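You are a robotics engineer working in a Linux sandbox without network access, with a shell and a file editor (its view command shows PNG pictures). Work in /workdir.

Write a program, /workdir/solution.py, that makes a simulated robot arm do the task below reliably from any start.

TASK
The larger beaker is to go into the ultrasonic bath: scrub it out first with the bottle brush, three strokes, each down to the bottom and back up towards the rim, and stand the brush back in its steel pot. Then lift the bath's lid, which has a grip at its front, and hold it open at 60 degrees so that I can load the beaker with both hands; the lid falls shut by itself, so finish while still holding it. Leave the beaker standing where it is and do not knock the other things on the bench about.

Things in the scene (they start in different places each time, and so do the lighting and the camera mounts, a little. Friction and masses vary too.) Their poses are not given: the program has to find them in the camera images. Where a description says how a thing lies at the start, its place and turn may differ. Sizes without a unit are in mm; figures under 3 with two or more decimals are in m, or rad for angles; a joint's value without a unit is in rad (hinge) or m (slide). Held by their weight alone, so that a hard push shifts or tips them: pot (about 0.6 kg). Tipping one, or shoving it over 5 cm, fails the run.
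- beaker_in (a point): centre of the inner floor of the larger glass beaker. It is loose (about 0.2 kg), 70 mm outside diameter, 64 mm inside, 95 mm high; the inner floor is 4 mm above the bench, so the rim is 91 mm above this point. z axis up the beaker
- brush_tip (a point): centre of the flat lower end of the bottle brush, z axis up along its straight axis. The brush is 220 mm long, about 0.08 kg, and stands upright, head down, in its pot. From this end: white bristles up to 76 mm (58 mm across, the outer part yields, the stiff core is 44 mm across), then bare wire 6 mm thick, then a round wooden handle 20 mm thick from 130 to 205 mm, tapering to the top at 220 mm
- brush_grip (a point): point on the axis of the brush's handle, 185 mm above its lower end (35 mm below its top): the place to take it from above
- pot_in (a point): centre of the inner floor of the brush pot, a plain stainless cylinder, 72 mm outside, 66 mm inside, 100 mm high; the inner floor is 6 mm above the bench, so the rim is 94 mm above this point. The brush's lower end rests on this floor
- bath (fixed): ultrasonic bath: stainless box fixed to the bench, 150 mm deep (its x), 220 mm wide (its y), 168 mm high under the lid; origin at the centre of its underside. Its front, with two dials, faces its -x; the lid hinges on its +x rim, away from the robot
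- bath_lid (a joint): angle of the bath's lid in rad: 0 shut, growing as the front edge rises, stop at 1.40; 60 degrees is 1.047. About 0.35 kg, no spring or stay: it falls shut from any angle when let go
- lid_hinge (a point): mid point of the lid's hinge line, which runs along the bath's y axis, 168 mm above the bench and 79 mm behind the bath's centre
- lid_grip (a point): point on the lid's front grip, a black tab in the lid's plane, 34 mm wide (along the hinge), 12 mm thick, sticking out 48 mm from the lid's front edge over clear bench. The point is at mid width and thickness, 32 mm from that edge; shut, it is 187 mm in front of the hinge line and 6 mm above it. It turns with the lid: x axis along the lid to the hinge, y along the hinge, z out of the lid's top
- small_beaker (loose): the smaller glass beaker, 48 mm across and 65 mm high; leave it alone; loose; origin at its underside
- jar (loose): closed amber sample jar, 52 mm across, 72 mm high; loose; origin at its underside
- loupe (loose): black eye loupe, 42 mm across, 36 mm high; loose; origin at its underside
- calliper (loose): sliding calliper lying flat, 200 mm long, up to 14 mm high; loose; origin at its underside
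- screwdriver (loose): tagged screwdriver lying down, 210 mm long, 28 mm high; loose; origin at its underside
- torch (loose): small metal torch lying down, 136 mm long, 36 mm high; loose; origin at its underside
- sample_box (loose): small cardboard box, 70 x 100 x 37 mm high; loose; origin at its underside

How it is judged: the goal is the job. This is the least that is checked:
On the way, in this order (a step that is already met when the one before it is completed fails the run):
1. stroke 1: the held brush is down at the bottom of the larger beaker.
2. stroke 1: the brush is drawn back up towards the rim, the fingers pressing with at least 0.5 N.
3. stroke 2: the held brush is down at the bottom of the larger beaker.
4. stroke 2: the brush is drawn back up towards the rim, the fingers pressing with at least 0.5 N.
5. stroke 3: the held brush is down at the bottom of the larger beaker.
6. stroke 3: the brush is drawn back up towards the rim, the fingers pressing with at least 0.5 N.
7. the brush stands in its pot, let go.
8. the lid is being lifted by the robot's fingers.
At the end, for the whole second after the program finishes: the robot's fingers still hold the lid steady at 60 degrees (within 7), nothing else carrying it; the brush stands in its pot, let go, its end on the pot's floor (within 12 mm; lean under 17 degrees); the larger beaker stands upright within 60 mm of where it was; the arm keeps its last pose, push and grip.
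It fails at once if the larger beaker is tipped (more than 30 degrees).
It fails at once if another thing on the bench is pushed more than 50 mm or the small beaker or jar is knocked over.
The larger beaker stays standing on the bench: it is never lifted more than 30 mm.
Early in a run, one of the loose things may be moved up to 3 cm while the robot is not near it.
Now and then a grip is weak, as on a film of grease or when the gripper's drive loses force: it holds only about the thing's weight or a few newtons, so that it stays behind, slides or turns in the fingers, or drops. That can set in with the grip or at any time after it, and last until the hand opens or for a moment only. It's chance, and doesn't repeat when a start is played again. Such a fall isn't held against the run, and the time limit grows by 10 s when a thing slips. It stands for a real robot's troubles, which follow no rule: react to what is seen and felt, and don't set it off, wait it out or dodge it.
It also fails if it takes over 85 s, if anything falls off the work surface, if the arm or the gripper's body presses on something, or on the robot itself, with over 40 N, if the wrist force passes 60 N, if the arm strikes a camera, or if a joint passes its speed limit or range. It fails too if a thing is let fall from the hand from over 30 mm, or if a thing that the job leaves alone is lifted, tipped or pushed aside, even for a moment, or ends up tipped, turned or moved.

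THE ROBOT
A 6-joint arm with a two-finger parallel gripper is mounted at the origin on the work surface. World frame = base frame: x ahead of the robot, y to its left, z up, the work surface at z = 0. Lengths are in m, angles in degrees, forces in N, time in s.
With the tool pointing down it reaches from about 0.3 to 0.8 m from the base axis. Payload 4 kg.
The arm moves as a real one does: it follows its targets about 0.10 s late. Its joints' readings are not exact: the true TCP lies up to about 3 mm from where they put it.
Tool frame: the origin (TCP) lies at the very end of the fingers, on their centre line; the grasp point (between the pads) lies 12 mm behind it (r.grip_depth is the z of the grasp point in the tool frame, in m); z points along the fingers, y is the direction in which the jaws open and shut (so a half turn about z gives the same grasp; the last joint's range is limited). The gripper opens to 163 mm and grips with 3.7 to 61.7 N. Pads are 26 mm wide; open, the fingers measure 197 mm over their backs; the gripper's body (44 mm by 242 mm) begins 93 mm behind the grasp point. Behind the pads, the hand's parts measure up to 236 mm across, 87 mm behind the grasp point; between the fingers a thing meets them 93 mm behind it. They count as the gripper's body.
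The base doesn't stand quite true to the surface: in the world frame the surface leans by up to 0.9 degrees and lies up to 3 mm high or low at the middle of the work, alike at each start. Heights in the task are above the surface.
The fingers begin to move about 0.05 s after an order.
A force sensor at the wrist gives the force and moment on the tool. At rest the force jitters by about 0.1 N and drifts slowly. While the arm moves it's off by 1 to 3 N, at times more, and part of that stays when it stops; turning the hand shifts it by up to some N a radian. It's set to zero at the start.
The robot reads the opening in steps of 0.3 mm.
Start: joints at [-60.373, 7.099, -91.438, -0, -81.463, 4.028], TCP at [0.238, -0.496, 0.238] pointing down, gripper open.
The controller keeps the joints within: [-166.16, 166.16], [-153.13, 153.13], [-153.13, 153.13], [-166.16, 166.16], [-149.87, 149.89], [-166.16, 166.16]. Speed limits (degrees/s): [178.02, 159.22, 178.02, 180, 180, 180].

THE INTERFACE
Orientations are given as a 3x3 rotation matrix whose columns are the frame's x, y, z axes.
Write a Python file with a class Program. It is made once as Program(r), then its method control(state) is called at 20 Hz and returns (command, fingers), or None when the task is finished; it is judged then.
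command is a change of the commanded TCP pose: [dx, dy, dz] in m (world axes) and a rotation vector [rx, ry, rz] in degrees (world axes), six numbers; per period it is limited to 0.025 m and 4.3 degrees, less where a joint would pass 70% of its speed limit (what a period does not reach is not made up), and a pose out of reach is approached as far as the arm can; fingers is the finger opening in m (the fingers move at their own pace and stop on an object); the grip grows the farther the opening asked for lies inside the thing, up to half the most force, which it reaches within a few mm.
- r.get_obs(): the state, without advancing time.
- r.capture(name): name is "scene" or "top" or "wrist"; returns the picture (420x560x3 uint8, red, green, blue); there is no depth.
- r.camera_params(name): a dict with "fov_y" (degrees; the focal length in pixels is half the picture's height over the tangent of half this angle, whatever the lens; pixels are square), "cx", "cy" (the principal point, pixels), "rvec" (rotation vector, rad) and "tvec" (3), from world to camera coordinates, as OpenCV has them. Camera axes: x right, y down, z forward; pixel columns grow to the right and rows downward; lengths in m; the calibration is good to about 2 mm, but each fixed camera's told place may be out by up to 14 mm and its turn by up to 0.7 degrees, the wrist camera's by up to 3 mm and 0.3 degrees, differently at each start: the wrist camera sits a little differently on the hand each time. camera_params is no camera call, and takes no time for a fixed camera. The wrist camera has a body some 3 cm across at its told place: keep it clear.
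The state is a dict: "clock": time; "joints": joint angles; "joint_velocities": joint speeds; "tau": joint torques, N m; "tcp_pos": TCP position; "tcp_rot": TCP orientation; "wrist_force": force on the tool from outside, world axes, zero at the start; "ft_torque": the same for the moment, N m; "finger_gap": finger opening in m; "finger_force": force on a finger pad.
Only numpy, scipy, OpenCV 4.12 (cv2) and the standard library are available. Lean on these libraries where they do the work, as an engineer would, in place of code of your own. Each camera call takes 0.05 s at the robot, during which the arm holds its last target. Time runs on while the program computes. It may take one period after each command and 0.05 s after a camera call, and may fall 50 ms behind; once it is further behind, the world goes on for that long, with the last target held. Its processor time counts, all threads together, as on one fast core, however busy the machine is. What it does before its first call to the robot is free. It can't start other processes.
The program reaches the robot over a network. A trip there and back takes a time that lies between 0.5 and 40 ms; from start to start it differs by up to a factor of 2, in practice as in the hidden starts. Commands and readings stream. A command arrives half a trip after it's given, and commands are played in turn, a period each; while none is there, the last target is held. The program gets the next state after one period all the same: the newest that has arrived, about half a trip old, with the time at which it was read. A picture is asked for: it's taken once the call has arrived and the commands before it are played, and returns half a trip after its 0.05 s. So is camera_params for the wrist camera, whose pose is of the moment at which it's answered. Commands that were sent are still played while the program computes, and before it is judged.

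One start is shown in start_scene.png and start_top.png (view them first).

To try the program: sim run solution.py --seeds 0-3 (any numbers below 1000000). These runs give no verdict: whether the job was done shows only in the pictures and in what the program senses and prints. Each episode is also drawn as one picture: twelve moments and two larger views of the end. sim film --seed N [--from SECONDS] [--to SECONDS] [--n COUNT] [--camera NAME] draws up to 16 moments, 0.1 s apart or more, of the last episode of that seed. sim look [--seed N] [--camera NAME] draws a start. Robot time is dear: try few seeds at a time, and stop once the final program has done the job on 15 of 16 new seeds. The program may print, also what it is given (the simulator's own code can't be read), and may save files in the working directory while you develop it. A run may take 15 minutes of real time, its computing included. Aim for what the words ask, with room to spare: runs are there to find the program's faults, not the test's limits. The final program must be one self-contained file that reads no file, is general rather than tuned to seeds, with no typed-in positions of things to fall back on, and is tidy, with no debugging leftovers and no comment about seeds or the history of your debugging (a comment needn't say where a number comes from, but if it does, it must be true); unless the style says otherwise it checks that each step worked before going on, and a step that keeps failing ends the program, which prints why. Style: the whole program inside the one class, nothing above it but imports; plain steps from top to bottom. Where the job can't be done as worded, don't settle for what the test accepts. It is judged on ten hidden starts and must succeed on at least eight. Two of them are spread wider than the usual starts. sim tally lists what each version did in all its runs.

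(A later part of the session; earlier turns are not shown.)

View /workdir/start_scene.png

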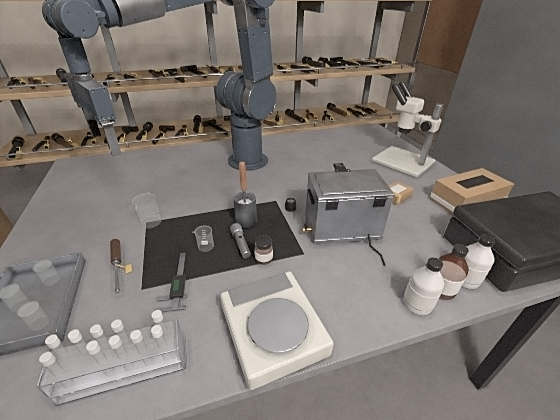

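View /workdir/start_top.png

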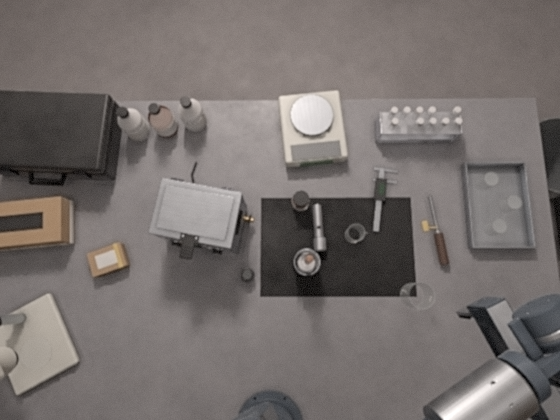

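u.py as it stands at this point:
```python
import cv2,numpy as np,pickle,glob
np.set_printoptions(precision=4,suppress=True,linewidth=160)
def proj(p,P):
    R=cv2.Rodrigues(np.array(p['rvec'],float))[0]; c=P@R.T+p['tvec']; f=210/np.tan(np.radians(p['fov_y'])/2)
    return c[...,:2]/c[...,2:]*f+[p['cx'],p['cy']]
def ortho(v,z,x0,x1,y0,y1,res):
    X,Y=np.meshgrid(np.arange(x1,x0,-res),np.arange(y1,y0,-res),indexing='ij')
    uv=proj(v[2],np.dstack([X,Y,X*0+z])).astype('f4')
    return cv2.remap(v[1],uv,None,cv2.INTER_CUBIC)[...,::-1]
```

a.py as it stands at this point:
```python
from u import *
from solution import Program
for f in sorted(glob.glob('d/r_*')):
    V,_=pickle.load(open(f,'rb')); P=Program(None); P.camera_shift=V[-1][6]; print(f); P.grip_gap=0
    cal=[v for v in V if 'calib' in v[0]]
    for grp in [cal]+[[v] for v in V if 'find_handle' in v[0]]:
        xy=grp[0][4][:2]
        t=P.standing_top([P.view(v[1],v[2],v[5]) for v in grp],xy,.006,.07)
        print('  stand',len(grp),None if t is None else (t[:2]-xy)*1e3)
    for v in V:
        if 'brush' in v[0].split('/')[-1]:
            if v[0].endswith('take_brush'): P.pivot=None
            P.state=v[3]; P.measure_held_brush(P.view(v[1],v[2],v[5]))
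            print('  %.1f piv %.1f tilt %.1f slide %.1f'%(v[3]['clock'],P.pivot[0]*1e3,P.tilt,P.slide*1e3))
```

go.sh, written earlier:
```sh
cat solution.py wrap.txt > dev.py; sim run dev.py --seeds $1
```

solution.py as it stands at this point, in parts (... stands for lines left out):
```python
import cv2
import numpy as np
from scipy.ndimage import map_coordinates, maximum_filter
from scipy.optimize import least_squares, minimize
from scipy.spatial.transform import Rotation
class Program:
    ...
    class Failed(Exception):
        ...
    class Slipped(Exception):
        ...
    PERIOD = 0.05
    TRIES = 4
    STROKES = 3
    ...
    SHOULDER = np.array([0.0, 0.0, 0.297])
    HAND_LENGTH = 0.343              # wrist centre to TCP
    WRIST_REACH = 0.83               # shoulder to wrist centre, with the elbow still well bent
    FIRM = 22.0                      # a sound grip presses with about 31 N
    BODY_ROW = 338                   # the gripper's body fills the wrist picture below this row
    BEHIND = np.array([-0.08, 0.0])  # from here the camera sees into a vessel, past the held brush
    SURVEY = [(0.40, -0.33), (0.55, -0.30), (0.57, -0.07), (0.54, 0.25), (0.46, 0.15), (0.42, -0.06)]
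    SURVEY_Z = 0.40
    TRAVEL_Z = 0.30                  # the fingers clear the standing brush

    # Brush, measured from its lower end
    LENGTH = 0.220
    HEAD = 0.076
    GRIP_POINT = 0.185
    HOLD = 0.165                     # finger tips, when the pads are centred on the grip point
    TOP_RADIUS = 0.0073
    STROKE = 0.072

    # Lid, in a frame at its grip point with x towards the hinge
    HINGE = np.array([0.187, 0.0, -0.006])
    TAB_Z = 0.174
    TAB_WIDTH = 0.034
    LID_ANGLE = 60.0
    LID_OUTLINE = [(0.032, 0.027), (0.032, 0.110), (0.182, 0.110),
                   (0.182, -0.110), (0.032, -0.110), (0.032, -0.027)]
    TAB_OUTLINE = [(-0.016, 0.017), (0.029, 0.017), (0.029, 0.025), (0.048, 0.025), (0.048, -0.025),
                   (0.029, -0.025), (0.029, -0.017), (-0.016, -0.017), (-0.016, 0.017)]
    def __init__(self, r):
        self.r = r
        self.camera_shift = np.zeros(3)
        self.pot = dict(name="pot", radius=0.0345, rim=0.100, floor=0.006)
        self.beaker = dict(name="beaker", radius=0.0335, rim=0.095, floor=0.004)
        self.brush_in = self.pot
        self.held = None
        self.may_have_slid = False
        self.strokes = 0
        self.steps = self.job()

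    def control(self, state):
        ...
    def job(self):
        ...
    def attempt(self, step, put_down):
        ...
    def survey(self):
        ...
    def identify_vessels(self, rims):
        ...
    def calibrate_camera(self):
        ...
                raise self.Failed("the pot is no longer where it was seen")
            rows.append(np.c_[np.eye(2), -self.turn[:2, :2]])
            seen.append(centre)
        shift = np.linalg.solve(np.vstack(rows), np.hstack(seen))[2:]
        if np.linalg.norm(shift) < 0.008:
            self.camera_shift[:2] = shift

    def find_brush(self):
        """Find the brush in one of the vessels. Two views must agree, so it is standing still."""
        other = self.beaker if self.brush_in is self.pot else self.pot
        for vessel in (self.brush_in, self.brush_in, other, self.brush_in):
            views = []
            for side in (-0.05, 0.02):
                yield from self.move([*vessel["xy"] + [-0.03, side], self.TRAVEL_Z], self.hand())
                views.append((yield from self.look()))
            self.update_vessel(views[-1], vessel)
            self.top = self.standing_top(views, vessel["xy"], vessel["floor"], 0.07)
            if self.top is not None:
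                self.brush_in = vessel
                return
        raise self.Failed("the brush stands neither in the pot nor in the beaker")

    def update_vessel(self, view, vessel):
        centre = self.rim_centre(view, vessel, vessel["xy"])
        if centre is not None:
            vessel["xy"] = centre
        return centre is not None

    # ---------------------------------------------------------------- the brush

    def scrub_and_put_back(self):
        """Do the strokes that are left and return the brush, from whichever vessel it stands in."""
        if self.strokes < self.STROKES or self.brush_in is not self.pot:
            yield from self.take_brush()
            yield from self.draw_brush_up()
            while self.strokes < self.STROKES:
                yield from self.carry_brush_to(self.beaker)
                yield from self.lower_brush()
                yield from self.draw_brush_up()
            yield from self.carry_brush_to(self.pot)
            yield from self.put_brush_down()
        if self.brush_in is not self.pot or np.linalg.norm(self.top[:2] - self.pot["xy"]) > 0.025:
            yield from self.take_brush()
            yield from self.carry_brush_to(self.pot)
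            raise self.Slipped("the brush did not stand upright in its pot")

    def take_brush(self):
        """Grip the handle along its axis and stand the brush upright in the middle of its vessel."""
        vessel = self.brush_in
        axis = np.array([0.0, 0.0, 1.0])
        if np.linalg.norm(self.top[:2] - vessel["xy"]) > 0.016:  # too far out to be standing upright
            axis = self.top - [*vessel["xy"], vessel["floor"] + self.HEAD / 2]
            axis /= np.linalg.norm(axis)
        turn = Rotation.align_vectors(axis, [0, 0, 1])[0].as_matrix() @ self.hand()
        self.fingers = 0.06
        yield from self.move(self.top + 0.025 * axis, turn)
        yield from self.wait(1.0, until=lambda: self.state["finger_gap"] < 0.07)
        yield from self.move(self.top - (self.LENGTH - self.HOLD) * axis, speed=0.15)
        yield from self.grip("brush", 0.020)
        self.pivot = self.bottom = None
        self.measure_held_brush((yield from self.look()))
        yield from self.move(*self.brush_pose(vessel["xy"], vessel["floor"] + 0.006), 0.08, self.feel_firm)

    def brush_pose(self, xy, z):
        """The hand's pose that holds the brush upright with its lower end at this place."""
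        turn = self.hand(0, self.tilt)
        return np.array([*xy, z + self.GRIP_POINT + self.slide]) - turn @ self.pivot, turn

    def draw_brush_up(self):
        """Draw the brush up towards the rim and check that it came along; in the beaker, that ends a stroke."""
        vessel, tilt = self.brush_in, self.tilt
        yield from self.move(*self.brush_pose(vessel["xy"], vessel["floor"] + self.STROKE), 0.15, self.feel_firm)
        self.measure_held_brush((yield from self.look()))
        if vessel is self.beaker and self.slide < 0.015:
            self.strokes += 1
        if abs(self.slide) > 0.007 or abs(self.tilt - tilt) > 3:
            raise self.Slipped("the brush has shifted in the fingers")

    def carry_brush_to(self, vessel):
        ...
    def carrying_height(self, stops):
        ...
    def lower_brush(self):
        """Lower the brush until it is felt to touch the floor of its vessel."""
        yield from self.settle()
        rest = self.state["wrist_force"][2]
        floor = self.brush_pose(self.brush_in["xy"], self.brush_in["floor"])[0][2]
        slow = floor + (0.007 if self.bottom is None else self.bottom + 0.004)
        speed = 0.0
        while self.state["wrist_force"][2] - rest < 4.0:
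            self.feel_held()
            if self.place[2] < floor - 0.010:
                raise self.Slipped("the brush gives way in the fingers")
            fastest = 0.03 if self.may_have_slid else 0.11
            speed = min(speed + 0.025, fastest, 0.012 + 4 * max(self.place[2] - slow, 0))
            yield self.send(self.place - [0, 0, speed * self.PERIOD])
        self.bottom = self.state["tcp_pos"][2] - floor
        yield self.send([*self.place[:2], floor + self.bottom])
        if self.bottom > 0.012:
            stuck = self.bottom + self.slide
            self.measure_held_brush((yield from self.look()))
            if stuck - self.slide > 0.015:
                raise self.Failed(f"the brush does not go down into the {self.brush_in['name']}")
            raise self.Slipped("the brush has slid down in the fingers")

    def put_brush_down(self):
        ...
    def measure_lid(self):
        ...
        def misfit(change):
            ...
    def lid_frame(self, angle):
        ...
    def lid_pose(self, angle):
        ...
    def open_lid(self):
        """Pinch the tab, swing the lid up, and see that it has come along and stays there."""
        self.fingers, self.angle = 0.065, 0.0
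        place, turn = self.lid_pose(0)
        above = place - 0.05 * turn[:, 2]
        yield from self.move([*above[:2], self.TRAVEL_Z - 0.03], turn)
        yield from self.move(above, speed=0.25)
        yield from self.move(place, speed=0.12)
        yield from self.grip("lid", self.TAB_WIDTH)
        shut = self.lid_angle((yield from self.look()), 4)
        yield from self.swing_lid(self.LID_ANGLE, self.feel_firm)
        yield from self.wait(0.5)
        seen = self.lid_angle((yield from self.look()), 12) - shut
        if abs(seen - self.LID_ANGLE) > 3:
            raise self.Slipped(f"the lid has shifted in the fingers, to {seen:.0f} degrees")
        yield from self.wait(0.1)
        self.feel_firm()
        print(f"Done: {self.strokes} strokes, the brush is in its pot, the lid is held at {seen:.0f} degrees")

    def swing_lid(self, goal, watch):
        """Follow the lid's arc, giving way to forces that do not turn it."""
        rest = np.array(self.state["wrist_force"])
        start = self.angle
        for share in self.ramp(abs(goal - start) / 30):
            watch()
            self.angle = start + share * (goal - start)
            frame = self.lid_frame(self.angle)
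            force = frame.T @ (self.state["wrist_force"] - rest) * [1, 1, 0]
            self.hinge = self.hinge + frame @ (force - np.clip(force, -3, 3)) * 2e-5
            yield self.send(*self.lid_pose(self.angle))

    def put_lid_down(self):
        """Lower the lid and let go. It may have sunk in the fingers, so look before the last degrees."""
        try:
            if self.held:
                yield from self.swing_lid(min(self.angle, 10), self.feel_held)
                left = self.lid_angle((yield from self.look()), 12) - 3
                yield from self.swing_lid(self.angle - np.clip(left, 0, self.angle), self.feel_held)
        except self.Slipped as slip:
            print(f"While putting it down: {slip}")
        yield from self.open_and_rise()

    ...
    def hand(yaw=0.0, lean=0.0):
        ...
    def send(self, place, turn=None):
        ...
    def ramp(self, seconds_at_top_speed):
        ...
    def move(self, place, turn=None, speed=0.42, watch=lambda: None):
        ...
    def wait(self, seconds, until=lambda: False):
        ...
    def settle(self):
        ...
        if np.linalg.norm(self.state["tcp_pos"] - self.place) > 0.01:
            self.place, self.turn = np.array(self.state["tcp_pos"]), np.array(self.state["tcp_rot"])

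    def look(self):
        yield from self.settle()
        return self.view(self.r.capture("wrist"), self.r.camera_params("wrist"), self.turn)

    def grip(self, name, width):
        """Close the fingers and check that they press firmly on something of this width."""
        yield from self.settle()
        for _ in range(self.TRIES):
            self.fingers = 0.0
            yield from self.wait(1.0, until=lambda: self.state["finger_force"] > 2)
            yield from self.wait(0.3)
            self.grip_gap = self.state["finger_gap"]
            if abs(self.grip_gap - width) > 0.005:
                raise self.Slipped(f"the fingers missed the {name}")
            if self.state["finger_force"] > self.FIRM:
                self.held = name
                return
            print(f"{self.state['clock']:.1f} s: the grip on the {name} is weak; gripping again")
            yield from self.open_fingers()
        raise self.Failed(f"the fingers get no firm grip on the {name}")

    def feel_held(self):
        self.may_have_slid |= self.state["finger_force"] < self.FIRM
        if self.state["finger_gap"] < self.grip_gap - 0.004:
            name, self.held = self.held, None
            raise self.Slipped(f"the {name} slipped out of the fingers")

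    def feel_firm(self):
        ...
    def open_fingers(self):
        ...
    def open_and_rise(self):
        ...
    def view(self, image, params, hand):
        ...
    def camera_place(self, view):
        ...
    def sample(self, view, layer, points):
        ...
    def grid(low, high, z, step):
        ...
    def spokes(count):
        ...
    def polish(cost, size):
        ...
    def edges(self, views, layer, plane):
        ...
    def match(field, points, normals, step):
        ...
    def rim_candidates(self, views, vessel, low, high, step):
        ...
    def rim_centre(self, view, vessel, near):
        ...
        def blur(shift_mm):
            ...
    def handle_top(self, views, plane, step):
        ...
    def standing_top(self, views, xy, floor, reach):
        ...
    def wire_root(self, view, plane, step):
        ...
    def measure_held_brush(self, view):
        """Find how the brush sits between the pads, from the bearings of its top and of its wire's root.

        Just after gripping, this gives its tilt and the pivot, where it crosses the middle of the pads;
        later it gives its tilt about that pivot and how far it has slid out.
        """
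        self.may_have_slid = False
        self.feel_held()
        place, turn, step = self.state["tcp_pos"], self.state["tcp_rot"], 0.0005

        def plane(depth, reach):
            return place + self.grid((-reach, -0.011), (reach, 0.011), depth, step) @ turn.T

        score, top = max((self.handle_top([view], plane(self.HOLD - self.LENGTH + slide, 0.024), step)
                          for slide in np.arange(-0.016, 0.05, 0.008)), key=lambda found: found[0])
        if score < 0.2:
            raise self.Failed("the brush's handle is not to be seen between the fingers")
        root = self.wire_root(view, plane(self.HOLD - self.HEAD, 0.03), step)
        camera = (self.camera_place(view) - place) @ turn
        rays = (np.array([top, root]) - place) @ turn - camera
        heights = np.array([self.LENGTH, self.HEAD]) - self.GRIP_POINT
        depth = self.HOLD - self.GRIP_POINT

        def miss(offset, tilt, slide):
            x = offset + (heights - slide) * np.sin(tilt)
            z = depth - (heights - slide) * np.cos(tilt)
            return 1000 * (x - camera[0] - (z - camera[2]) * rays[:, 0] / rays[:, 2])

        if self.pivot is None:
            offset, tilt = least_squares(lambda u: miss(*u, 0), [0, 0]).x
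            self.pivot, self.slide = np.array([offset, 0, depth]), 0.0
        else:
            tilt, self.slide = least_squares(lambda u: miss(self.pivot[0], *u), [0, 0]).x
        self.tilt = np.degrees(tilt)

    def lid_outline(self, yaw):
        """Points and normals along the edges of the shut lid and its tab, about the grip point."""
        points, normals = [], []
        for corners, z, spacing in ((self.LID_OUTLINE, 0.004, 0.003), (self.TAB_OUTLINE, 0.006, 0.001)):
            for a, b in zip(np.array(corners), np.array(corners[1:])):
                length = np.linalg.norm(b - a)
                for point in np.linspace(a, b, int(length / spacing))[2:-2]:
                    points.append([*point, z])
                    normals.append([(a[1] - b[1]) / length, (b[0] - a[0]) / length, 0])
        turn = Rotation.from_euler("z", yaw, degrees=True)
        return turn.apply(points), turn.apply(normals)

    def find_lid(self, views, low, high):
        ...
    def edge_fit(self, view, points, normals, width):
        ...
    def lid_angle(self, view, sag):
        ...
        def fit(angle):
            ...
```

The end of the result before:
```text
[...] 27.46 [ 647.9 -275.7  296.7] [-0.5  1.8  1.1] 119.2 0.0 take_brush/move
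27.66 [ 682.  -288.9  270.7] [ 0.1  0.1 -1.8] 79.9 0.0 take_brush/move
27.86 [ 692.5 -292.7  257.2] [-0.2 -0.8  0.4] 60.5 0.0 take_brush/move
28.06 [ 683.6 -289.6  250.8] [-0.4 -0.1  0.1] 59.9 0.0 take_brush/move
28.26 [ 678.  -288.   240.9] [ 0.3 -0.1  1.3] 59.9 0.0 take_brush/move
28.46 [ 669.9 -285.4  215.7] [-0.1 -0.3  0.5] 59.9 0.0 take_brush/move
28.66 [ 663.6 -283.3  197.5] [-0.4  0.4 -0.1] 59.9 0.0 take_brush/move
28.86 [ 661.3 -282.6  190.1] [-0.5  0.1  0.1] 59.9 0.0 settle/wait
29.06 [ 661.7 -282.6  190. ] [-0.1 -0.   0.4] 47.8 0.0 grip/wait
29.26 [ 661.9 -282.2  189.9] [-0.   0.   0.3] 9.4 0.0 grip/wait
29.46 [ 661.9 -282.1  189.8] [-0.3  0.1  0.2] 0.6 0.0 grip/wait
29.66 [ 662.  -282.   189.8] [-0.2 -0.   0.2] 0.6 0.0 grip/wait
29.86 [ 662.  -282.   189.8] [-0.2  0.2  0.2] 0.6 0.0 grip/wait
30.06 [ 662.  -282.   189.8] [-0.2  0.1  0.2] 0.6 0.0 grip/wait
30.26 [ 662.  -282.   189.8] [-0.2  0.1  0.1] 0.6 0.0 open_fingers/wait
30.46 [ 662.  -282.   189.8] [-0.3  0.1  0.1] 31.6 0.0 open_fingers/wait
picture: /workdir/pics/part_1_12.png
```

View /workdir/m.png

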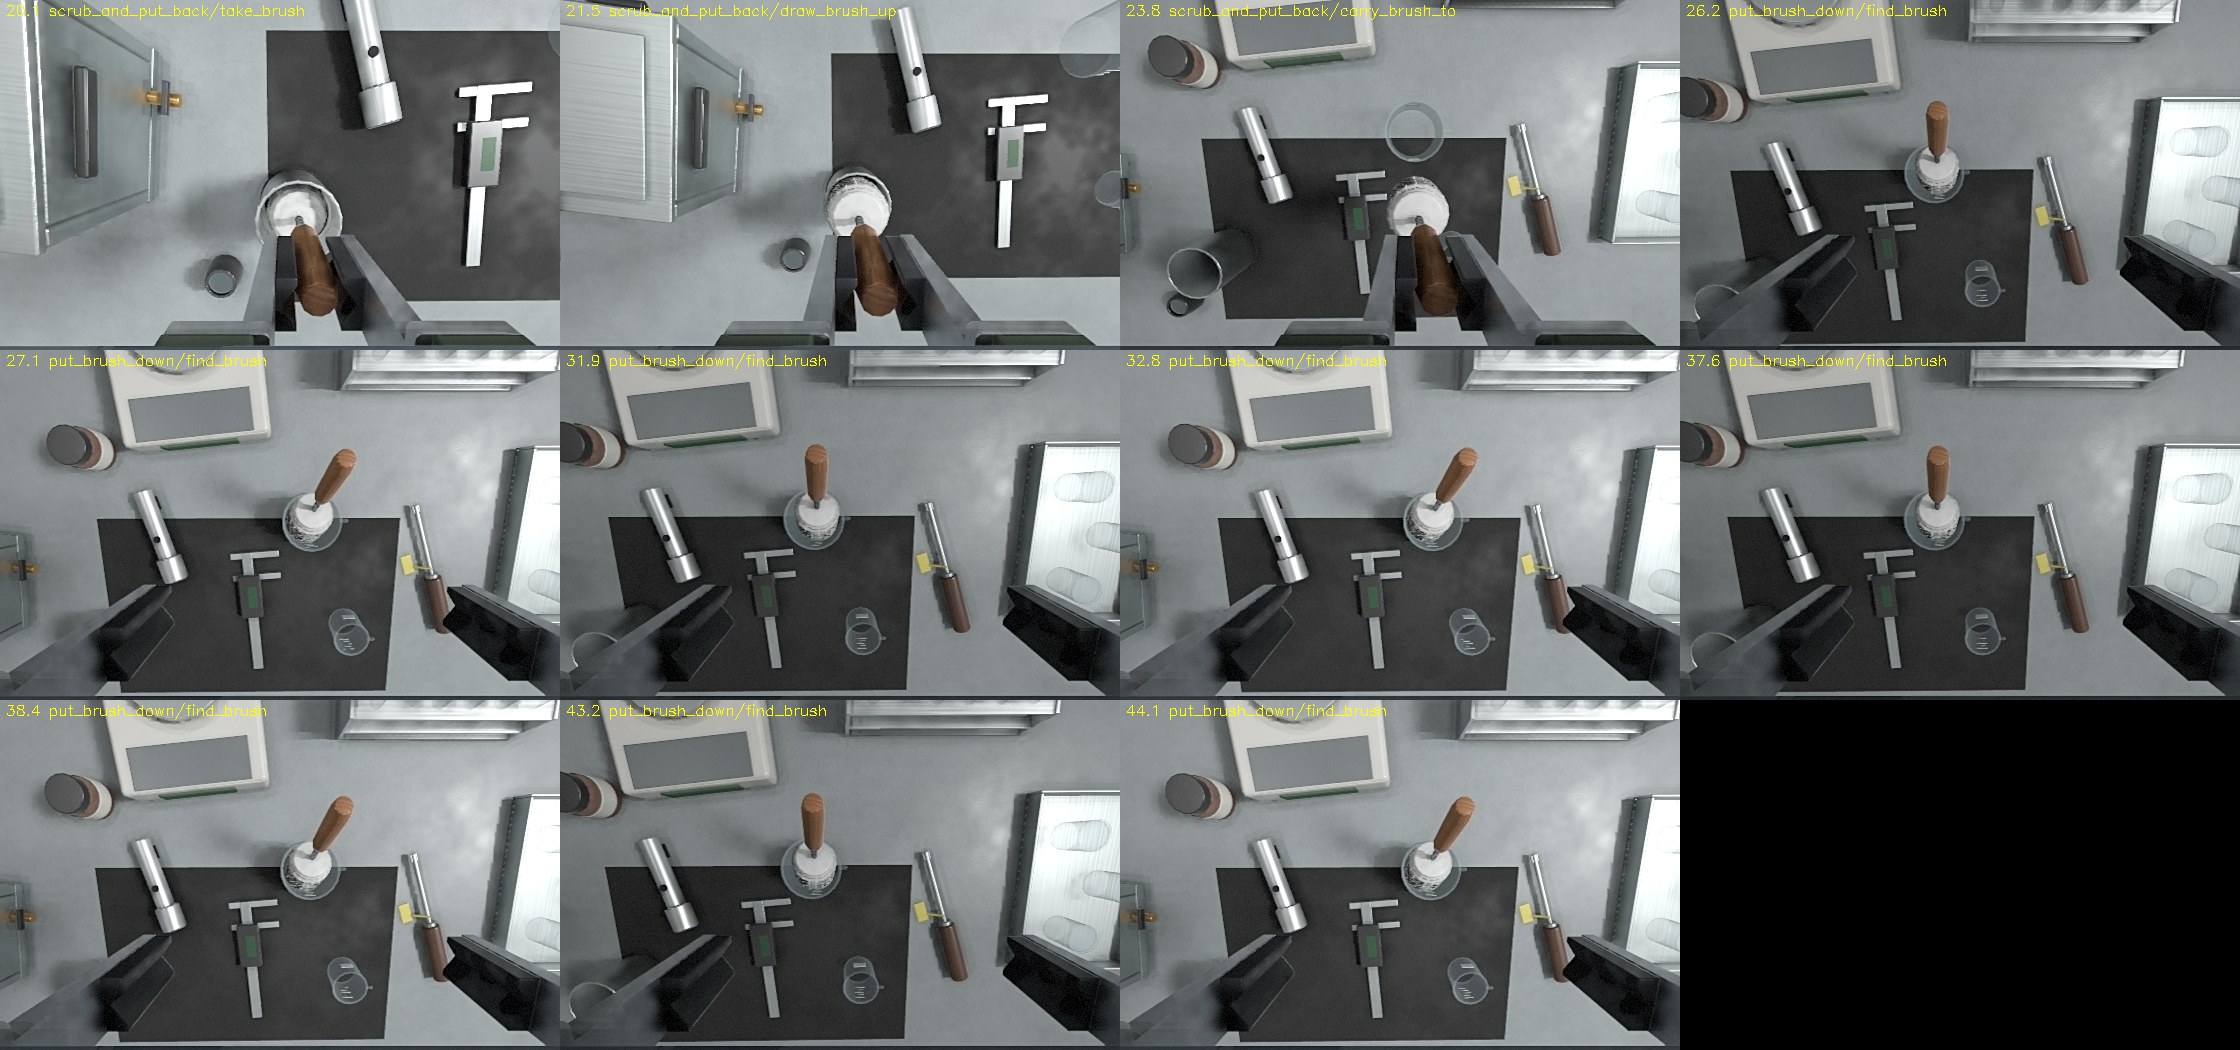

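```bash
cd /workdir; cat > a.py <<'E'
from u import *
from solution import Program
for f in sorted(glob.glob('d/r_*')+glob.glob('d/old/r_*')):
    V,_=pickle.load(open(f,'rb')); P=Program(None); P.camera_shift=V[-1][6]; O=[]
    for v in V:
        if v[3]['finger_gap']<.025:
            w=P.view(v[1],v[2],v[5]); st=v[3]; step=.0007
            g=P.grid((-.06,-.04),(.06,.04),.089,step); pl=st['tcp_pos']+g@st['tcp_rot'].T
            ok=(abs(g[...,0])<.028)&(abs(g[...,1])<.005)
            E=P.edges([w],'grey',pl); sp=P.spokes(120); sp=sp[sp[:,0]>-.7]
            grey=cv2.GaussianBlur(np.nan_to_num(P.sample(w,'grey',pl)),None,.0012/step); n=8
            ah=np.roll(grey,-n,0); l=np.roll(grey,n,1); r=np.roll(grey,-n,1)
            wd=np.nan_to_num(P.sample(w,'wood',pl))
            r0=np.minimum(ah,np.minimum(l,r))-grey
            r1=np.minimum(ah,np.maximum(l,r))-grey
            W=grey[ok].max()
            r2=(2*ah+np.maximum(l,r)-2*W-grey)/W
            ring=(P.match(E,sp*.0245,sp,step)+P.match(E,sp*.029,sp,step))/2
            O.append([g[ok][S[ok].argmax()][0]*1e3 for S in (r0,r2,ring,ring+r2)])
    print(f,*[np.round(o).astype(int) for o in np.array(O).T])
E
python3 a.py
```

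```text
d/old/r_1.3764.pkl [ 7  7  7  7 -4 -4 -4 -4 -4 -7] [  8   8   9   9 -15 -15 -15 -15 -15 -15] [11  6 13 11 -5 13  9  9  9 -5] [ 9  7  7  9 -2 -2 -1 -1 -1 -1]
d/old/r_1.3909.pkl [2 2 4 4 4 4 3] [4 4 5 5 5 5 5] [ 7  5  6 10 10 10  9] [6 5 5 7 6 6 5]
d/old/r_1.3925.pkl [3 3 3 3 3 2 4] [4 4 4 4 4 4 4] [7 6 5 9 9 9 5] [5 5 4 4 4 4 5]
d/old/r_1.3953.pkl [7 7 7 7 7 7 7] [7 8 8 7 8 8 8] [10  8 13 13 13 13 13] [7 8 9 8 8 8 8]
d/old/r_1.3997.pkl [9 8 3 4 4 4 4] [-3  4  1 -7 -7 -7 -7] [11  7  4 11 11 11  4] [9 4 4 4 4 4 4]
d/r_1.3661.pkl [-1 -1 -1 -1 -1 -1 -1 -1] [-1  0  0  0  0  0  0  0] [ 1 10  6 11 11 11  6 11] [ 1 10  1  0  0  0  0  0]
d/r_1.3729.pkl [0 0 1 1 4 4 4 3 3] [ 2  2  2  2 -7 -7 -7  4  4] [ 4  7  2  7  6  9  9  4 10] [2 2 1 2 6 4 4 4 4]
d/r_1.3781.pkl [-3 -3 -3 -3 -3 -3 -2 -3] [-1 -1 -1 -1 -1 -1 -1 -1] [ 3  6  5  5 13  6 -2  2] [ 0  0 -1  0  0  0 -2 -1]
d/r_1.3870.pkl [-1 -1 -8] [-1 -1 -1] [ 2 11  0] [0 0 0]
d/r_1.3875.pkl [-1  0  0  0  0  0  0 -1] [-12 -12 -12 -12 -12 -12 -12 -12] [ 4 11 -1 15 15 15  2 12] [ 0  0  0  2  1  2  0 -1]
d/r_1.3929.pkl [-2 -2 -2 -2 -2 -2 -2 -2] [0 0 0 0 0 0 0 0] [5 7 6 5 5 5 4 6] [ 1  0 -1 -1 -1 -1  0  0]
d/r_1.4112.pkl [0 0 1 1 1 1 0 0] [ 1  1 -6 -7 -7 -7  1  1] [ 3  7  2  9 14  9  1  7] [2 1 2 1 1 1 1 1]
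```

```bash
cd /workdir; python3 - <<'E'
s=open('solution.py').read()
def rep(a,b):
    global s
    assert s.count(a)==1,a
    s=s.replace(a,b)
def cut(a,b,new):
    global s
    i=s.index(a); j=s.index(b,i)
    s=s[:i]+new+s[j:]
cut("        if self.brush_in is not self.pot or np.linalg","    def brush_pose",'''        yield from self.straighten_brush()
        if self.brush_in is not self.pot:
            raise self.Slipped("the brush did not end up in its pot")

    def straighten_brush(self):
        """If the brush leans on the vessel's wall, pinch its top lightly and pull it upright."""
        for _ in range(self.TRIES):
            out = self.top[:2] - self.brush_in["xy"]
            if np.linalg.norm(out) < 0.022:
                return
            out /= np.linalg.norm(out)
            yaw = (np.degrees(np.arctan2(out[1], out[0])) + 90) % 180 - 90
            yield from self.reach_for_handle(0.024, yaw)
            yield from self.close_fingers(self.HANDLE_WIDTH, 4.0)
            yield from self.move([*self.brush_in["xy"] - 0.006 * out, self.place[2] + 0.004], speed=0.08)
            yield from self.settle()
            yield from self.open_and_rise()
            yield from self.find_brush()
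        raise self.Failed("the brush will not stand upright")

    def reach_for_handle(self, depth, yaw=0.0):
        self.fingers = 0.06
        yield from self.move(self.top + [0, 0, 0.025], self.hand(yaw))
        yield from self.wait(1.0, until=lambda: self.state["finger_gap"] < 0.07)
        yield from self.move(self.top - [0, 0, depth], speed=0.15)

    def take_brush(self):
        """Grip the handle from above and centre the brush in its vessel, just off the floor."""
        vessel = self.brush_in
        yield from self.straighten_brush()
        yield from self.reach_for_handle(self.LENGTH - self.HOLD)
        yield from self.grip("brush", self.HANDLE_WIDTH)
        self.pivot = self.bottom = None
        self.measure_held_brush((yield from self.look()))
        yield from self.move(*self.brush_pose(vessel["xy"], vessel["floor"] + 0.006), 0.08, self.feel_firm)

''')
rep("    TOP_RADIUS = 0.0073\n","    HANDLE_WIDTH = 0.020\n    TOP_RADIUS = 0.0073\n")
rep("vessel, tilt = self.brush_in, self.tilt","vessel = self.brush_in")
rep("abs(self.tilt - tilt) > 3:","abs(self.tilt) > 3:")
rep('vessel["floor"], 0.07)','vessel["floor"], 0.085)')
cut('''        """Find how the brush sits''',"        self.may_have_slid = False\n        self.feel",'''        """Find how the brush sits between the pads.

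        Just after gripping, it is upright, and the bearing of its top gives the pivot, where it crosses
        the middle of the pads. If the top moves later, the bearings of the top and of the wire's root
        give its tilt about that pivot and how far it has slid out.
        """
''')
cut("        root = self.wire_root(view","    def lid_outline",'''        root = self.wire_root(view, plane(self.HOLD - self.HEAD, 0.035), step)
        camera = (self.camera_place(view) - place) @ turn
        rays = (np.array([top, root]) - place) @ turn - camera
        heights = np.array([self.LENGTH, self.HEAD]) - self.GRIP_POINT

        def miss_mm(tilt, slide):
            x = self.pivot[0] + (heights - slide) * np.sin(tilt)
            z = self.pivot[2] - (heights - slide) * np.cos(tilt)
            return 1000 * (x - camera[0] - (z - camera[2]) * rays[:, 0] / rays[:, 2])

        if self.pivot is None:
            self.pivot = np.array([0.0, 0.0, self.HOLD - self.GRIP_POINT])
            self.pivot[0] -= miss_mm(0, 0)[0] / 1000
        self.tilt = self.slide = 0.0
        if abs(miss_mm(0, 0)[0]) > 1.3:
            tilt, self.slide = least_squares(lambda u: miss_mm(*u), [0, 0]).x
            self.tilt = np.degrees(tilt)

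''')
cut("    def grip(self","    def feel_held",'''    def close_fingers(self, width, force):
        """Close on a thing of about this width until the pads press with this force, or cannot.

        The last millimetres are slow, and the hand gives way sideways if one finger touches first.
        """
        self.fingers = width + 0.012
        yield from self.settle()
        rest, across = np.array(self.state["wrist_force"]), self.turn[:, 1]
        while self.state["finger_force"] < force and self.fingers > width - 0.009:
            push = (self.state["wrist_force"] - rest) @ across
            self.fingers -= 0.0008 if abs(push) < 5 and force > 10 else 0.0003
            yield self.send(self.place + across * (push - np.clip(push, -2, 2)) * 2e-5)

    def grip(self, name, width):
        """Close the fingers and check that they press firmly on something of this width."""
        for _ in range(self.TRIES):
            yield from self.close_fingers(width, self.FIRM)
            self.fingers = 0.0
            yield from self.wait(0.2)
            self.grip_gap = self.state["finger_gap"]
            if abs(self.grip_gap - width) > 0.005:
                raise self.Slipped(f"the fingers missed the {name}")
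            if self.state["finger_force"] > self.FIRM:
                self.held = name
                return
            print(f"{self.state['clock']:.1f} s: the grip on the {name} is weak; gripping again")
            yield from self.open_fingers()
        raise self.Failed(f"the fingers get no firm grip on the {name}")

''')
cut("    def swing_lid","    def put_lid_down",'''    def swing_lid(self, goal, watch):
        """Follow the lid's arc without jerks, giving way to forces that do not turn it."""
        while abs(goal - self.angle) > 0.3 or abs(self.rate) > 4:
            watch()
            wanted = np.sign(goal - self.angle) * min(30, np.sqrt(60 * abs(goal - self.angle)),
                                                      8 * abs(goal - self.angle))
            self.rate += np.clip(wanted - self.rate, -2, 2)
            self.angle += self.rate * self.PERIOD
            frame = self.lid_frame(self.angle)
            force = frame.T @ (self.state["wrist_force"] - self.unloaded) * [1, 1, 0]
            self.hinge += frame @ (force - np.clip(force, -3, 3)) * 2e-5
            yield self.send(*self.lid_pose(self.angle))

''')
rep("self.fingers, self.angle = 0.065, 0.0","self.fingers, self.angle, self.rate = 0.065, 0.0, 0.0")
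rep('''        yield from self.grip("lid", self.TAB_WIDTH)
''','''        self.unloaded = np.array(self.state["wrist_force"])
        yield from self.grip("lid", self.TAB_WIDTH)
        self.hinge += self.place - place
''')
open('solution.py','w').write(s)
E
inj(){ cat solution.py wrap.txt inj.txt > inj.py; echo "PLAN='$2'.split()" >> inj.py; sim run inj.py --seeds $1; }
cat >> inj.txt <<'E'
    def lower_brush(s):
        yield from super().lower_brush()
        if 'lean' in PLAN and s.strokes==1 and 'lean' not in s.ev:
            s.ev['lean']=0; print('inject lean',s.state['clock'])
            s.fingers=.05
            yield from s.wait(.3)
            yield from s.move(s.place+[0,0,.025])
            yield from s.move(s.place+[0,-.062,0],speed=.06)
            s.held=None
            raise s.Slipped('pushed over')
E
inj 12 "lean liddrop"; inj 10 "drop brushweak lidweak"
```

```text
seed 12: ran (72.89 s, 1.06 s of it while the program computed)
  peaks (forces smoothed over 0.04 s; joint_speed as a share of its limit): {'wrist_N': 11.87, 'joint_speed': 0.42}
  printed:
    inject lean 30.5583
    32.9 s: pushed over
    inject liddrop 63.5
    63.6 s: the grip on the lid has gone weak
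    While putting it down: the lid slipped out of the fingers
    Done: 3 strokes, the brush is in its pot, the lid is held at 60 degrees
    1.3870 8.1 lid0 0.84 [0.458 0.27  0.174] -8.0; 8.1 sc [0.62 0.57 0.26]; 10.6 top None 0.00; 10.6 beaker [ 2.8 -1.7] [0.78]; 12.4 top [ 3.5 -2.1] 0.64; 12.4 pot [ 2.1 -0.2] [0.96]; 13.7 pot [-0.1 -0.6] [0.8]; 15.5 pot [ 0.8 -0.4] [0.81]; 17.5 pot [ 0.4 -0.8] [0.88]; 17.5 top [ 0.4 -1.7] 0.61; 20.6 held 1.1/0.0/0.0 ; 21.9 held 1.1/0.0/0.0 ; 24.3 held 1.1/0.0/0.0 ; 24.3 beaker [ 0.2 -0.7] [0.77]; 28.8 held 1.1/0.0/0.0 b-1.3; 34.7 beaker [-0.3  0.1] [0.7]; 34.7 top None 0.70; 36.4 beaker [-0.1 -0.2] [0.71]; 36.4 top None 0.74; 38.7 pot [-0.2 -0.2] [0.98]; 38.7 top None -0.00; 41.5 beaker [-0.1  0.1] [0.74]; 41.5 top [3.9 2.5] 0.85; 44.6 held 1.5/0.0/0.0 ; 46.0 held 1.5/0.0/0.0 ; 49.0 held 1.5/0.0/0.0 b0.4; 51.5 held 1.5/0.0/0.0 b0.4; 51.5 pot [0.  0.2] [0.98]; 52.6 held 1.5/0.0/0.0 ; 57.4 pot [ 0.1 -0.3] [0.86]; 57.4 top [-0.3 -1. ] 0.73; 62.3 lid 0.5; 68.0 lid 0.0; 71.4 lid 59.93260752923402
    pot [0.4744 0.0017] beaker [ 0.6545 -0.2843] shift [0.0002 0.0007 0.    ] tab [0.4593 0.267  0.1753] -7.273710770558268 28 dhinge [ 0.0019 -0.0004 -0.0003]
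seed 12 drawn, picture: /workdir/pics/film_19_12.png
1 run
seed 10: stopped at 85.00 s: out of time (85.0 s, 0.97 s of it while the program computed)
  peaks (forces smoothed over 0.04 s; joint_speed as a share of its limit): {'wrist_N': 14.21, 'joint_speed': 0.46}
  printed:
    19.4 s: the grip on the brush is weak; gripping again
    inject drop 25.4
    25.9 s: the brush slipped out of the fingers
    inject brushweak 48.4
    48.4 s: the grip on the brush has gone weak
    inject lidweak 75.7
    75.7 s: the grip on the lid has gone weak
seed 10 drawn, picture: /workdir/pics/film_20_10.png
1 run
```

```bash
cd /workdir; sim film --seed 10 --from 25 --to 70 --n 16 --camera wrist | tee l.txt; cp $(awk '{print $NF}' l.txt) m.png
```

View /workdir/m.png

```text
picture: /workdir/pics/part_2_10.png
```

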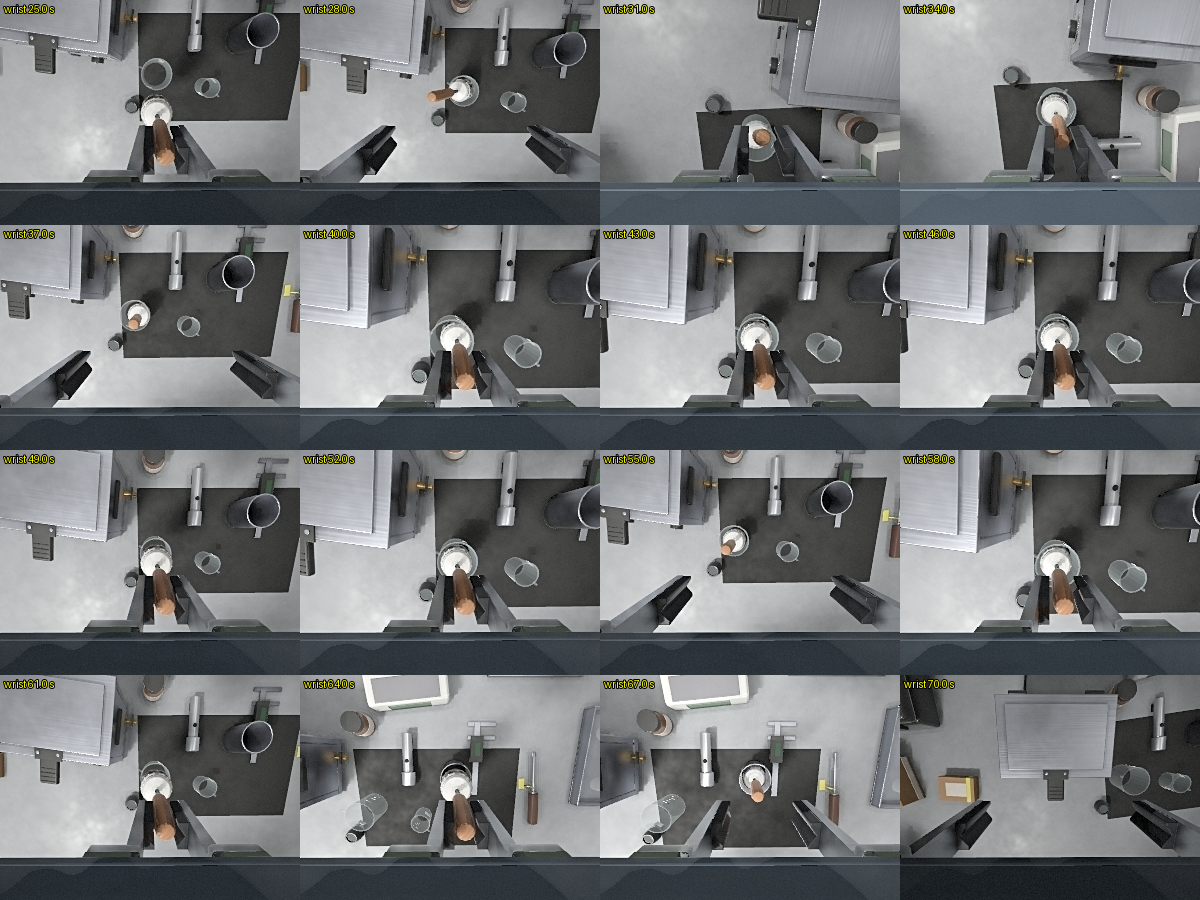

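```bash
cd /workdir; python3 - <<'E'
s=open('solution.py').read()
def rep(a,b):
    global s
    assert s.count(a)==1,a
    s=s.replace(a,b)
def cut(a,b,new):
    global s
    i=s.index(a); j=s.index(b,i)
    s=s[:i]+new+s[j:]
cut("    def find_brush","    def update_vessel",'''    def find_brush(self):
        """Find the brush in one of the vessels. Two views in a row must agree, so it is not rocking."""
        other = self.beaker if self.brush_in is self.pot else self.pot
        for vessel in (self.brush_in, other):
            views, misses = [], 0
            while len(views) < 14 and misses < 3:
                side = (-0.05, 0.02)[len(views) % 2]
                yield from self.move([*vessel["xy"] + [-0.03, side], self.TRAVEL_Z], self.hand())
                views.append((yield from self.look()))
                self.top = self.standing_top(views[-2:], vessel["xy"], vessel["floor"], 0.085)
                if self.top is not None and len(views) > 1:
                    self.update_vessel(views[-1], vessel)
                    self.brush_in = vessel
                    return
                seen = self.standing_top(views[-1:], vessel["xy"], vessel["floor"], 0.085) is not None
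                misses = 0 if seen else misses + 1
        raise self.Failed("the brush stands neither in the pot nor in the beaker")

''')
rep('''    def update_vessel(self, view, vessel):
''','''    def update_vessel(self, view, vessel):
        """Measure the vessel's place anew; returns whether it was seen."""
''')
rep('''        if vessel is self.beaker and self.slide < 0.015:
            self.strokes += 1
''','''        if self.mid_stroke and self.slide < 0.015:
            self.strokes, self.mid_stroke = self.strokes + 1, False
''')
rep('''        self.strokes = 0
''','''        self.strokes = 0
        self.mid_stroke = False
''')
rep('''            raise self.Slipped("the brush has slid down in the fingers")
''','''            raise self.Slipped("the brush has slid down in the fingers")
        self.mid_stroke = self.brush_in is self.beaker
''')
rep('''        self.fingers = width + 0.012
        yield from self.settle()
''','''        self.fingers = width + 0.010
        yield from self.settle()
''')
open('solution.py','w').write(s)
E
sh go.sh 20-24
```

```text
seed 20: ran (22.27 s, 0.94 s of it while the program computed)
  peaks (forces smoothed over 0.04 s; joint_speed as a share of its limit): {'wrist_N': 1.61, 'joint_speed': 0.31}
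  printed:
    Stopped: the larger beaker is not to be seen
    1.3948 8.1 lid0 0.82 [0.458 0.202 0.174] 0.0; 8.1 sc [0.72 0.57 0.28]; 10.2 top [-0.7 -0.7] 0.75; 10.2 pot [-0.8  1.6] [0.95]; 11.3 top [ 15.4 -35. ] 0.35; 11.3 pot [-1.6 -0.2] [0.89]; 14.6 top None 0.23; 14.6 beaker None [0.37]; 18.6 top None -0.00; 18.6 beaker None [0.31]; 20.9 top None 0.00; 20.9 beaker None [0.3]
    pot [ 0.4592 -0.2414] beaker None shift [0. 0. 0.] tab [0.458 0.202 0.174] 0.0 0 dhinge 0
seed 21: ran (52.68 s, 1.24 s of it while the program computed)
  peaks (forces smoothed over 0.04 s; joint_speed as a share of its limit): {'wrist_N': 11.42, 'joint_speed': 0.43}
  printed:
    19.5 s: the grip on the brush is weak; gripping again
    Done: 3 strokes, the brush is in its pot, the lid is held at 61 degrees
    1.3876 8.1 lid0 0.80 [0.496 0.234 0.174] -10.0; 8.1 sc [0.61 0.49 0.31]; 10.2 top [2.8 2.8] 0.74; 10.2 pot [1.7 2.8] [0.94]; 11.5 top None 0.00; 11.5 beaker [0.7 1.5] [0.83]; 12.7 pot [0.1 0.2] [0.8]; 14.6 pot [-0.5 -0.8] [0.76]; 15.8 top [ 0.4 -0.3] 0.63; 15.8 top [ 0.4 -0.3] 0.63; 16.7 top [ 0.4 -0.3] 0.59; 16.7 pot [-0.9  0.2] [0.91]; 21.1 held 1.5/0.0/0.0 ; 22.4 held 1.5/0.0/0.0 ; 24.3 held 1.5/0.0/0.0 ; 24.3 beaker [-0.8  0.4] [0.83]; 28.6 held 1.5/0.0/0.0 b-0.7; 31.4 held 1.5/0.0/0.0 b-0.7; 34.2 held 1.5/0.0/0.0 b-0.7; 36.3 held 1.5/0.0/0.0 b-0.7; 36.3 pot [-0.1  0.3] [0.98]; 37.3 held 1.5/0.0/0.0 ; 41.5 top [-2.4 -1. ] 0.56; 41.5 top [-2.4 -1. ] 0.56; 42.3 top [-1.7  0.4] 0.64; 42.3 pot [ 0.1 -0.2] [0.88]; 47.8 lid -0.5; 51.2 lid 60.43260752923402
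    pot [ 0.4518 -0.1695] beaker [ 0.4614 -0.3881] shift [-0.0008 -0.0005  0.    ] tab [0.4966 0.2333 0.1748] -9.600918139115901 34 dhinge [ 0.0008 -0.0004 -0.0002]
seed 22: ran (51.81 s, 1.21 s of it while the program computed)
  peaks (forces smoothed over 0.04 s; joint_speed as a share of its limit): {'wrist_N': 22.58, 'joint_speed': 0.5}
  printed:
    Done: 3 strokes, the brush is in its pot, the lid is held at 61 degrees
    1.3928 8.0 lid0 0.79 [0.466 0.164 0.174] 4.0; 8.0 sc [0.72 0.71 0.29]; 10.2 top [ 1.4 -0.7] 0.58; 10.2 pot [0.3 0.6] [0.91]; 11.5 top None -0.00; 11.5 beaker [-0.2  0.9] [0.87]; 13.0 pot [ 0.4 -0.6] [0.84]; 14.9 pot [0.1 0.1] [0.79]; 16.1 top [ 1.8 -1. ] 0.42; 16.1 top [ 1.8 -1. ] 0.42; 17.0 top [ 1.8 -0.3] 0.56; 17.0 pot [0.6 0.2] [0.9]; 20.0 held 1.5/0.0/0.0 ; 21.3 held 1.5/0.0/0.0 ; 23.5 held 1.5/0.0/0.0 ; 23.5 beaker [0.8 0.2] [0.89]; 27.8 held 1.5/0.0/0.0 b1.9; 30.6 held 1.5/0.0/0.0 b1.9; 33.4 held 1.5/0.0/0.0 b1.9; 35.4 held 1.5/0.0/0.0 b1.9; 35.4 pot [-0.3  0.1] [0.98]; 36.5 held 1.5/0.0/0.0 ; 40.6 top [-1.7 -1. ] 0.50; 40.6 top [-1.7 -1. ] 0.50; 41.5 top [-2.4 -1.7] 0.51; 41.5 pot [ 0.2 -0.3] [0.88]; 46.9 lid -2.0; 50.4 lid 59.43260752923402
    pot [ 0.4938 -0.2604] beaker [ 0.4726 -0.0139] shift [ 0.0005 -0.0002  0.    ] tab [0.4656 0.1638 0.1746] 3.9036833311120676 26 dhinge [0.0003 0.0012 0.0004]
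seed 23: ran (53.08 s, 1.16 s of it while the program computed)
  peaks (forces smoothed over 0.04 s; joint_speed as a share of its limit): {'wrist_N': 11.01, 'joint_speed': 0.44}
  printed:
    Done: 3 strokes, the brush is in its pot, the lid is held at 60 degrees
    1.3868 8.0 lid0 0.80 [0.488 0.238 0.174] -10.0; 8.0 sc [0.62 0.52 0.28]; 10.5 top None 0.25; 10.5 beaker [1.8 1.3] [0.85]; 12.4 top [ 0.  -0.7] 0.74; 12.4 pot [-0.4  0.4] [0.93]; 13.6 pot [ 0.3 -1.7] [0.78]; 15.5 pot [-0.4  1.6] [0.84]; 16.7 top [ 3.2 -0.3] 0.69; 16.7 top [ 3.2 -0.3] 0.69; 17.5 top [ 3.2 -0.3] 0.75; 17.5 pot [2.7 0.1] [0.86]; 20.4 held 0.4/0.0/0.0 ; 21.8 held 0.4/0.0/0.0 ; 24.4 held 0.4/0.0/0.0 ; 24.4 beaker [2.4 0.7] [0.85]; 29.1 held 0.4/0.0/0.0 b-1.9; 31.9 held 0.4/0.0/0.0 b-1.9; 34.7 held 0.4/0.0/0.0 b-1.9; 37.1 held 0.4/0.0/0.0 b-1.9; 37.1 pot [0.  0.4] [0.96]; 38.2 held 0.4/0.0/0.0 ; 42.6 top [-0.3 -0.3] 0.80; 42.6 top [-0.3 -0.3] 0.80; 43.4 top [-0.3 -0.3] 0.71; 43.4 pot [-0.1 -0.4] [0.85]; 48.2 lid 1.0; 51.6 lid 60.93260752923402
    pot [0.5747 0.0215] beaker [ 0.4672 -0.355 ] shift [ 0.0025 -0.0006  0.    ] tab [0.4912 0.2362 0.1749] -8.778903351577805 33 dhinge [ 0.0007 -0.0004 -0.0001]
seed 24: ran (54.47 s, 1.27 s of it while the program computed)
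  peaks (forces smoothed over 0.04 s; joint_speed as a share of its limit): {'wrist_N': 12.09, 'joint_speed': 0.45}
  printed:
    Done: 3 strokes, the brush is in its pot, the lid is held at 60 degrees
    1.3825 8.0 lid0 0.81 [0.466 0.198 0.174] 0.0; 8.0 sc [0.73 0.7  0.31]; 9.9 top None -0.00; 9.9 beaker [-0.6  0.2] [0.86]; 11.3 top [ 0.7 -0.7] 0.56; 11.3 pot [ 0.2 -0.2] [0.9]; 12.5 pot [-1.5  0.4] [0.8]; 14.3 pot [ 2.5 -3.3] [0.81]; 15.6 top [-2.4 -5.2] 0.64; 15.6 top [-2.4 -5.2] 0.64; 16.5 top [-1.7 -4.5] 0.68; 16.5 pot [-2.  -3.4] [0.9]; 19.4 held 1.2/0.0/0.0 ; 20.8 held 1.2/0.0/0.0 ; 23.0 held 1.2/0.0/0.0 ; 23.0 beaker [-3.2 -2.7] [0.87]; 30.0 held 1.2/0.7/2.7 b2.6; 33.0 held 1.2/0.8/3.7 b-0.1; 35.8 held 1.2/0.8/3.7 b-1.1; 37.7 held 1.2/0.8/3.7 b-1.1; 37.7 pot [-0.5  0.2] [0.96]; 38.8 held 1.2/0.7/2.7 ; 43.1 top [ 0.4 -3.1] 0.69; 43.1 top [ 0.4 -3.1] 0.69; 43.9 top [ 0.4 -3.1] 0.67; 43.9 pot [ 0.4 -0.2] [0.89]; 49.6 lid 0.0; 53.0 lid 60.43260752923402
    pot [ 0.6036 -0.2781] beaker [ 0.4667 -0.1015] shift [-0.0029  0.0031  0.    ] tab [0.4627 0.1935 0.1719] 0.3872449903483014 26 dhinge [-0.0012 -0.0002  0.0019]
seed 20 drawn, picture: /workdir/pics/film_25_20.png
seed 21 drawn, picture: /workdir/pics/film_25_21.png
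seed 22 drawn, picture: /workdir/pics/film_25_22.png
seed 23 drawn, picture: /workdir/pics/film_25_23.png
seed 24 drawn, picture: /workdir/pics/film_25_24.png
5 run
```

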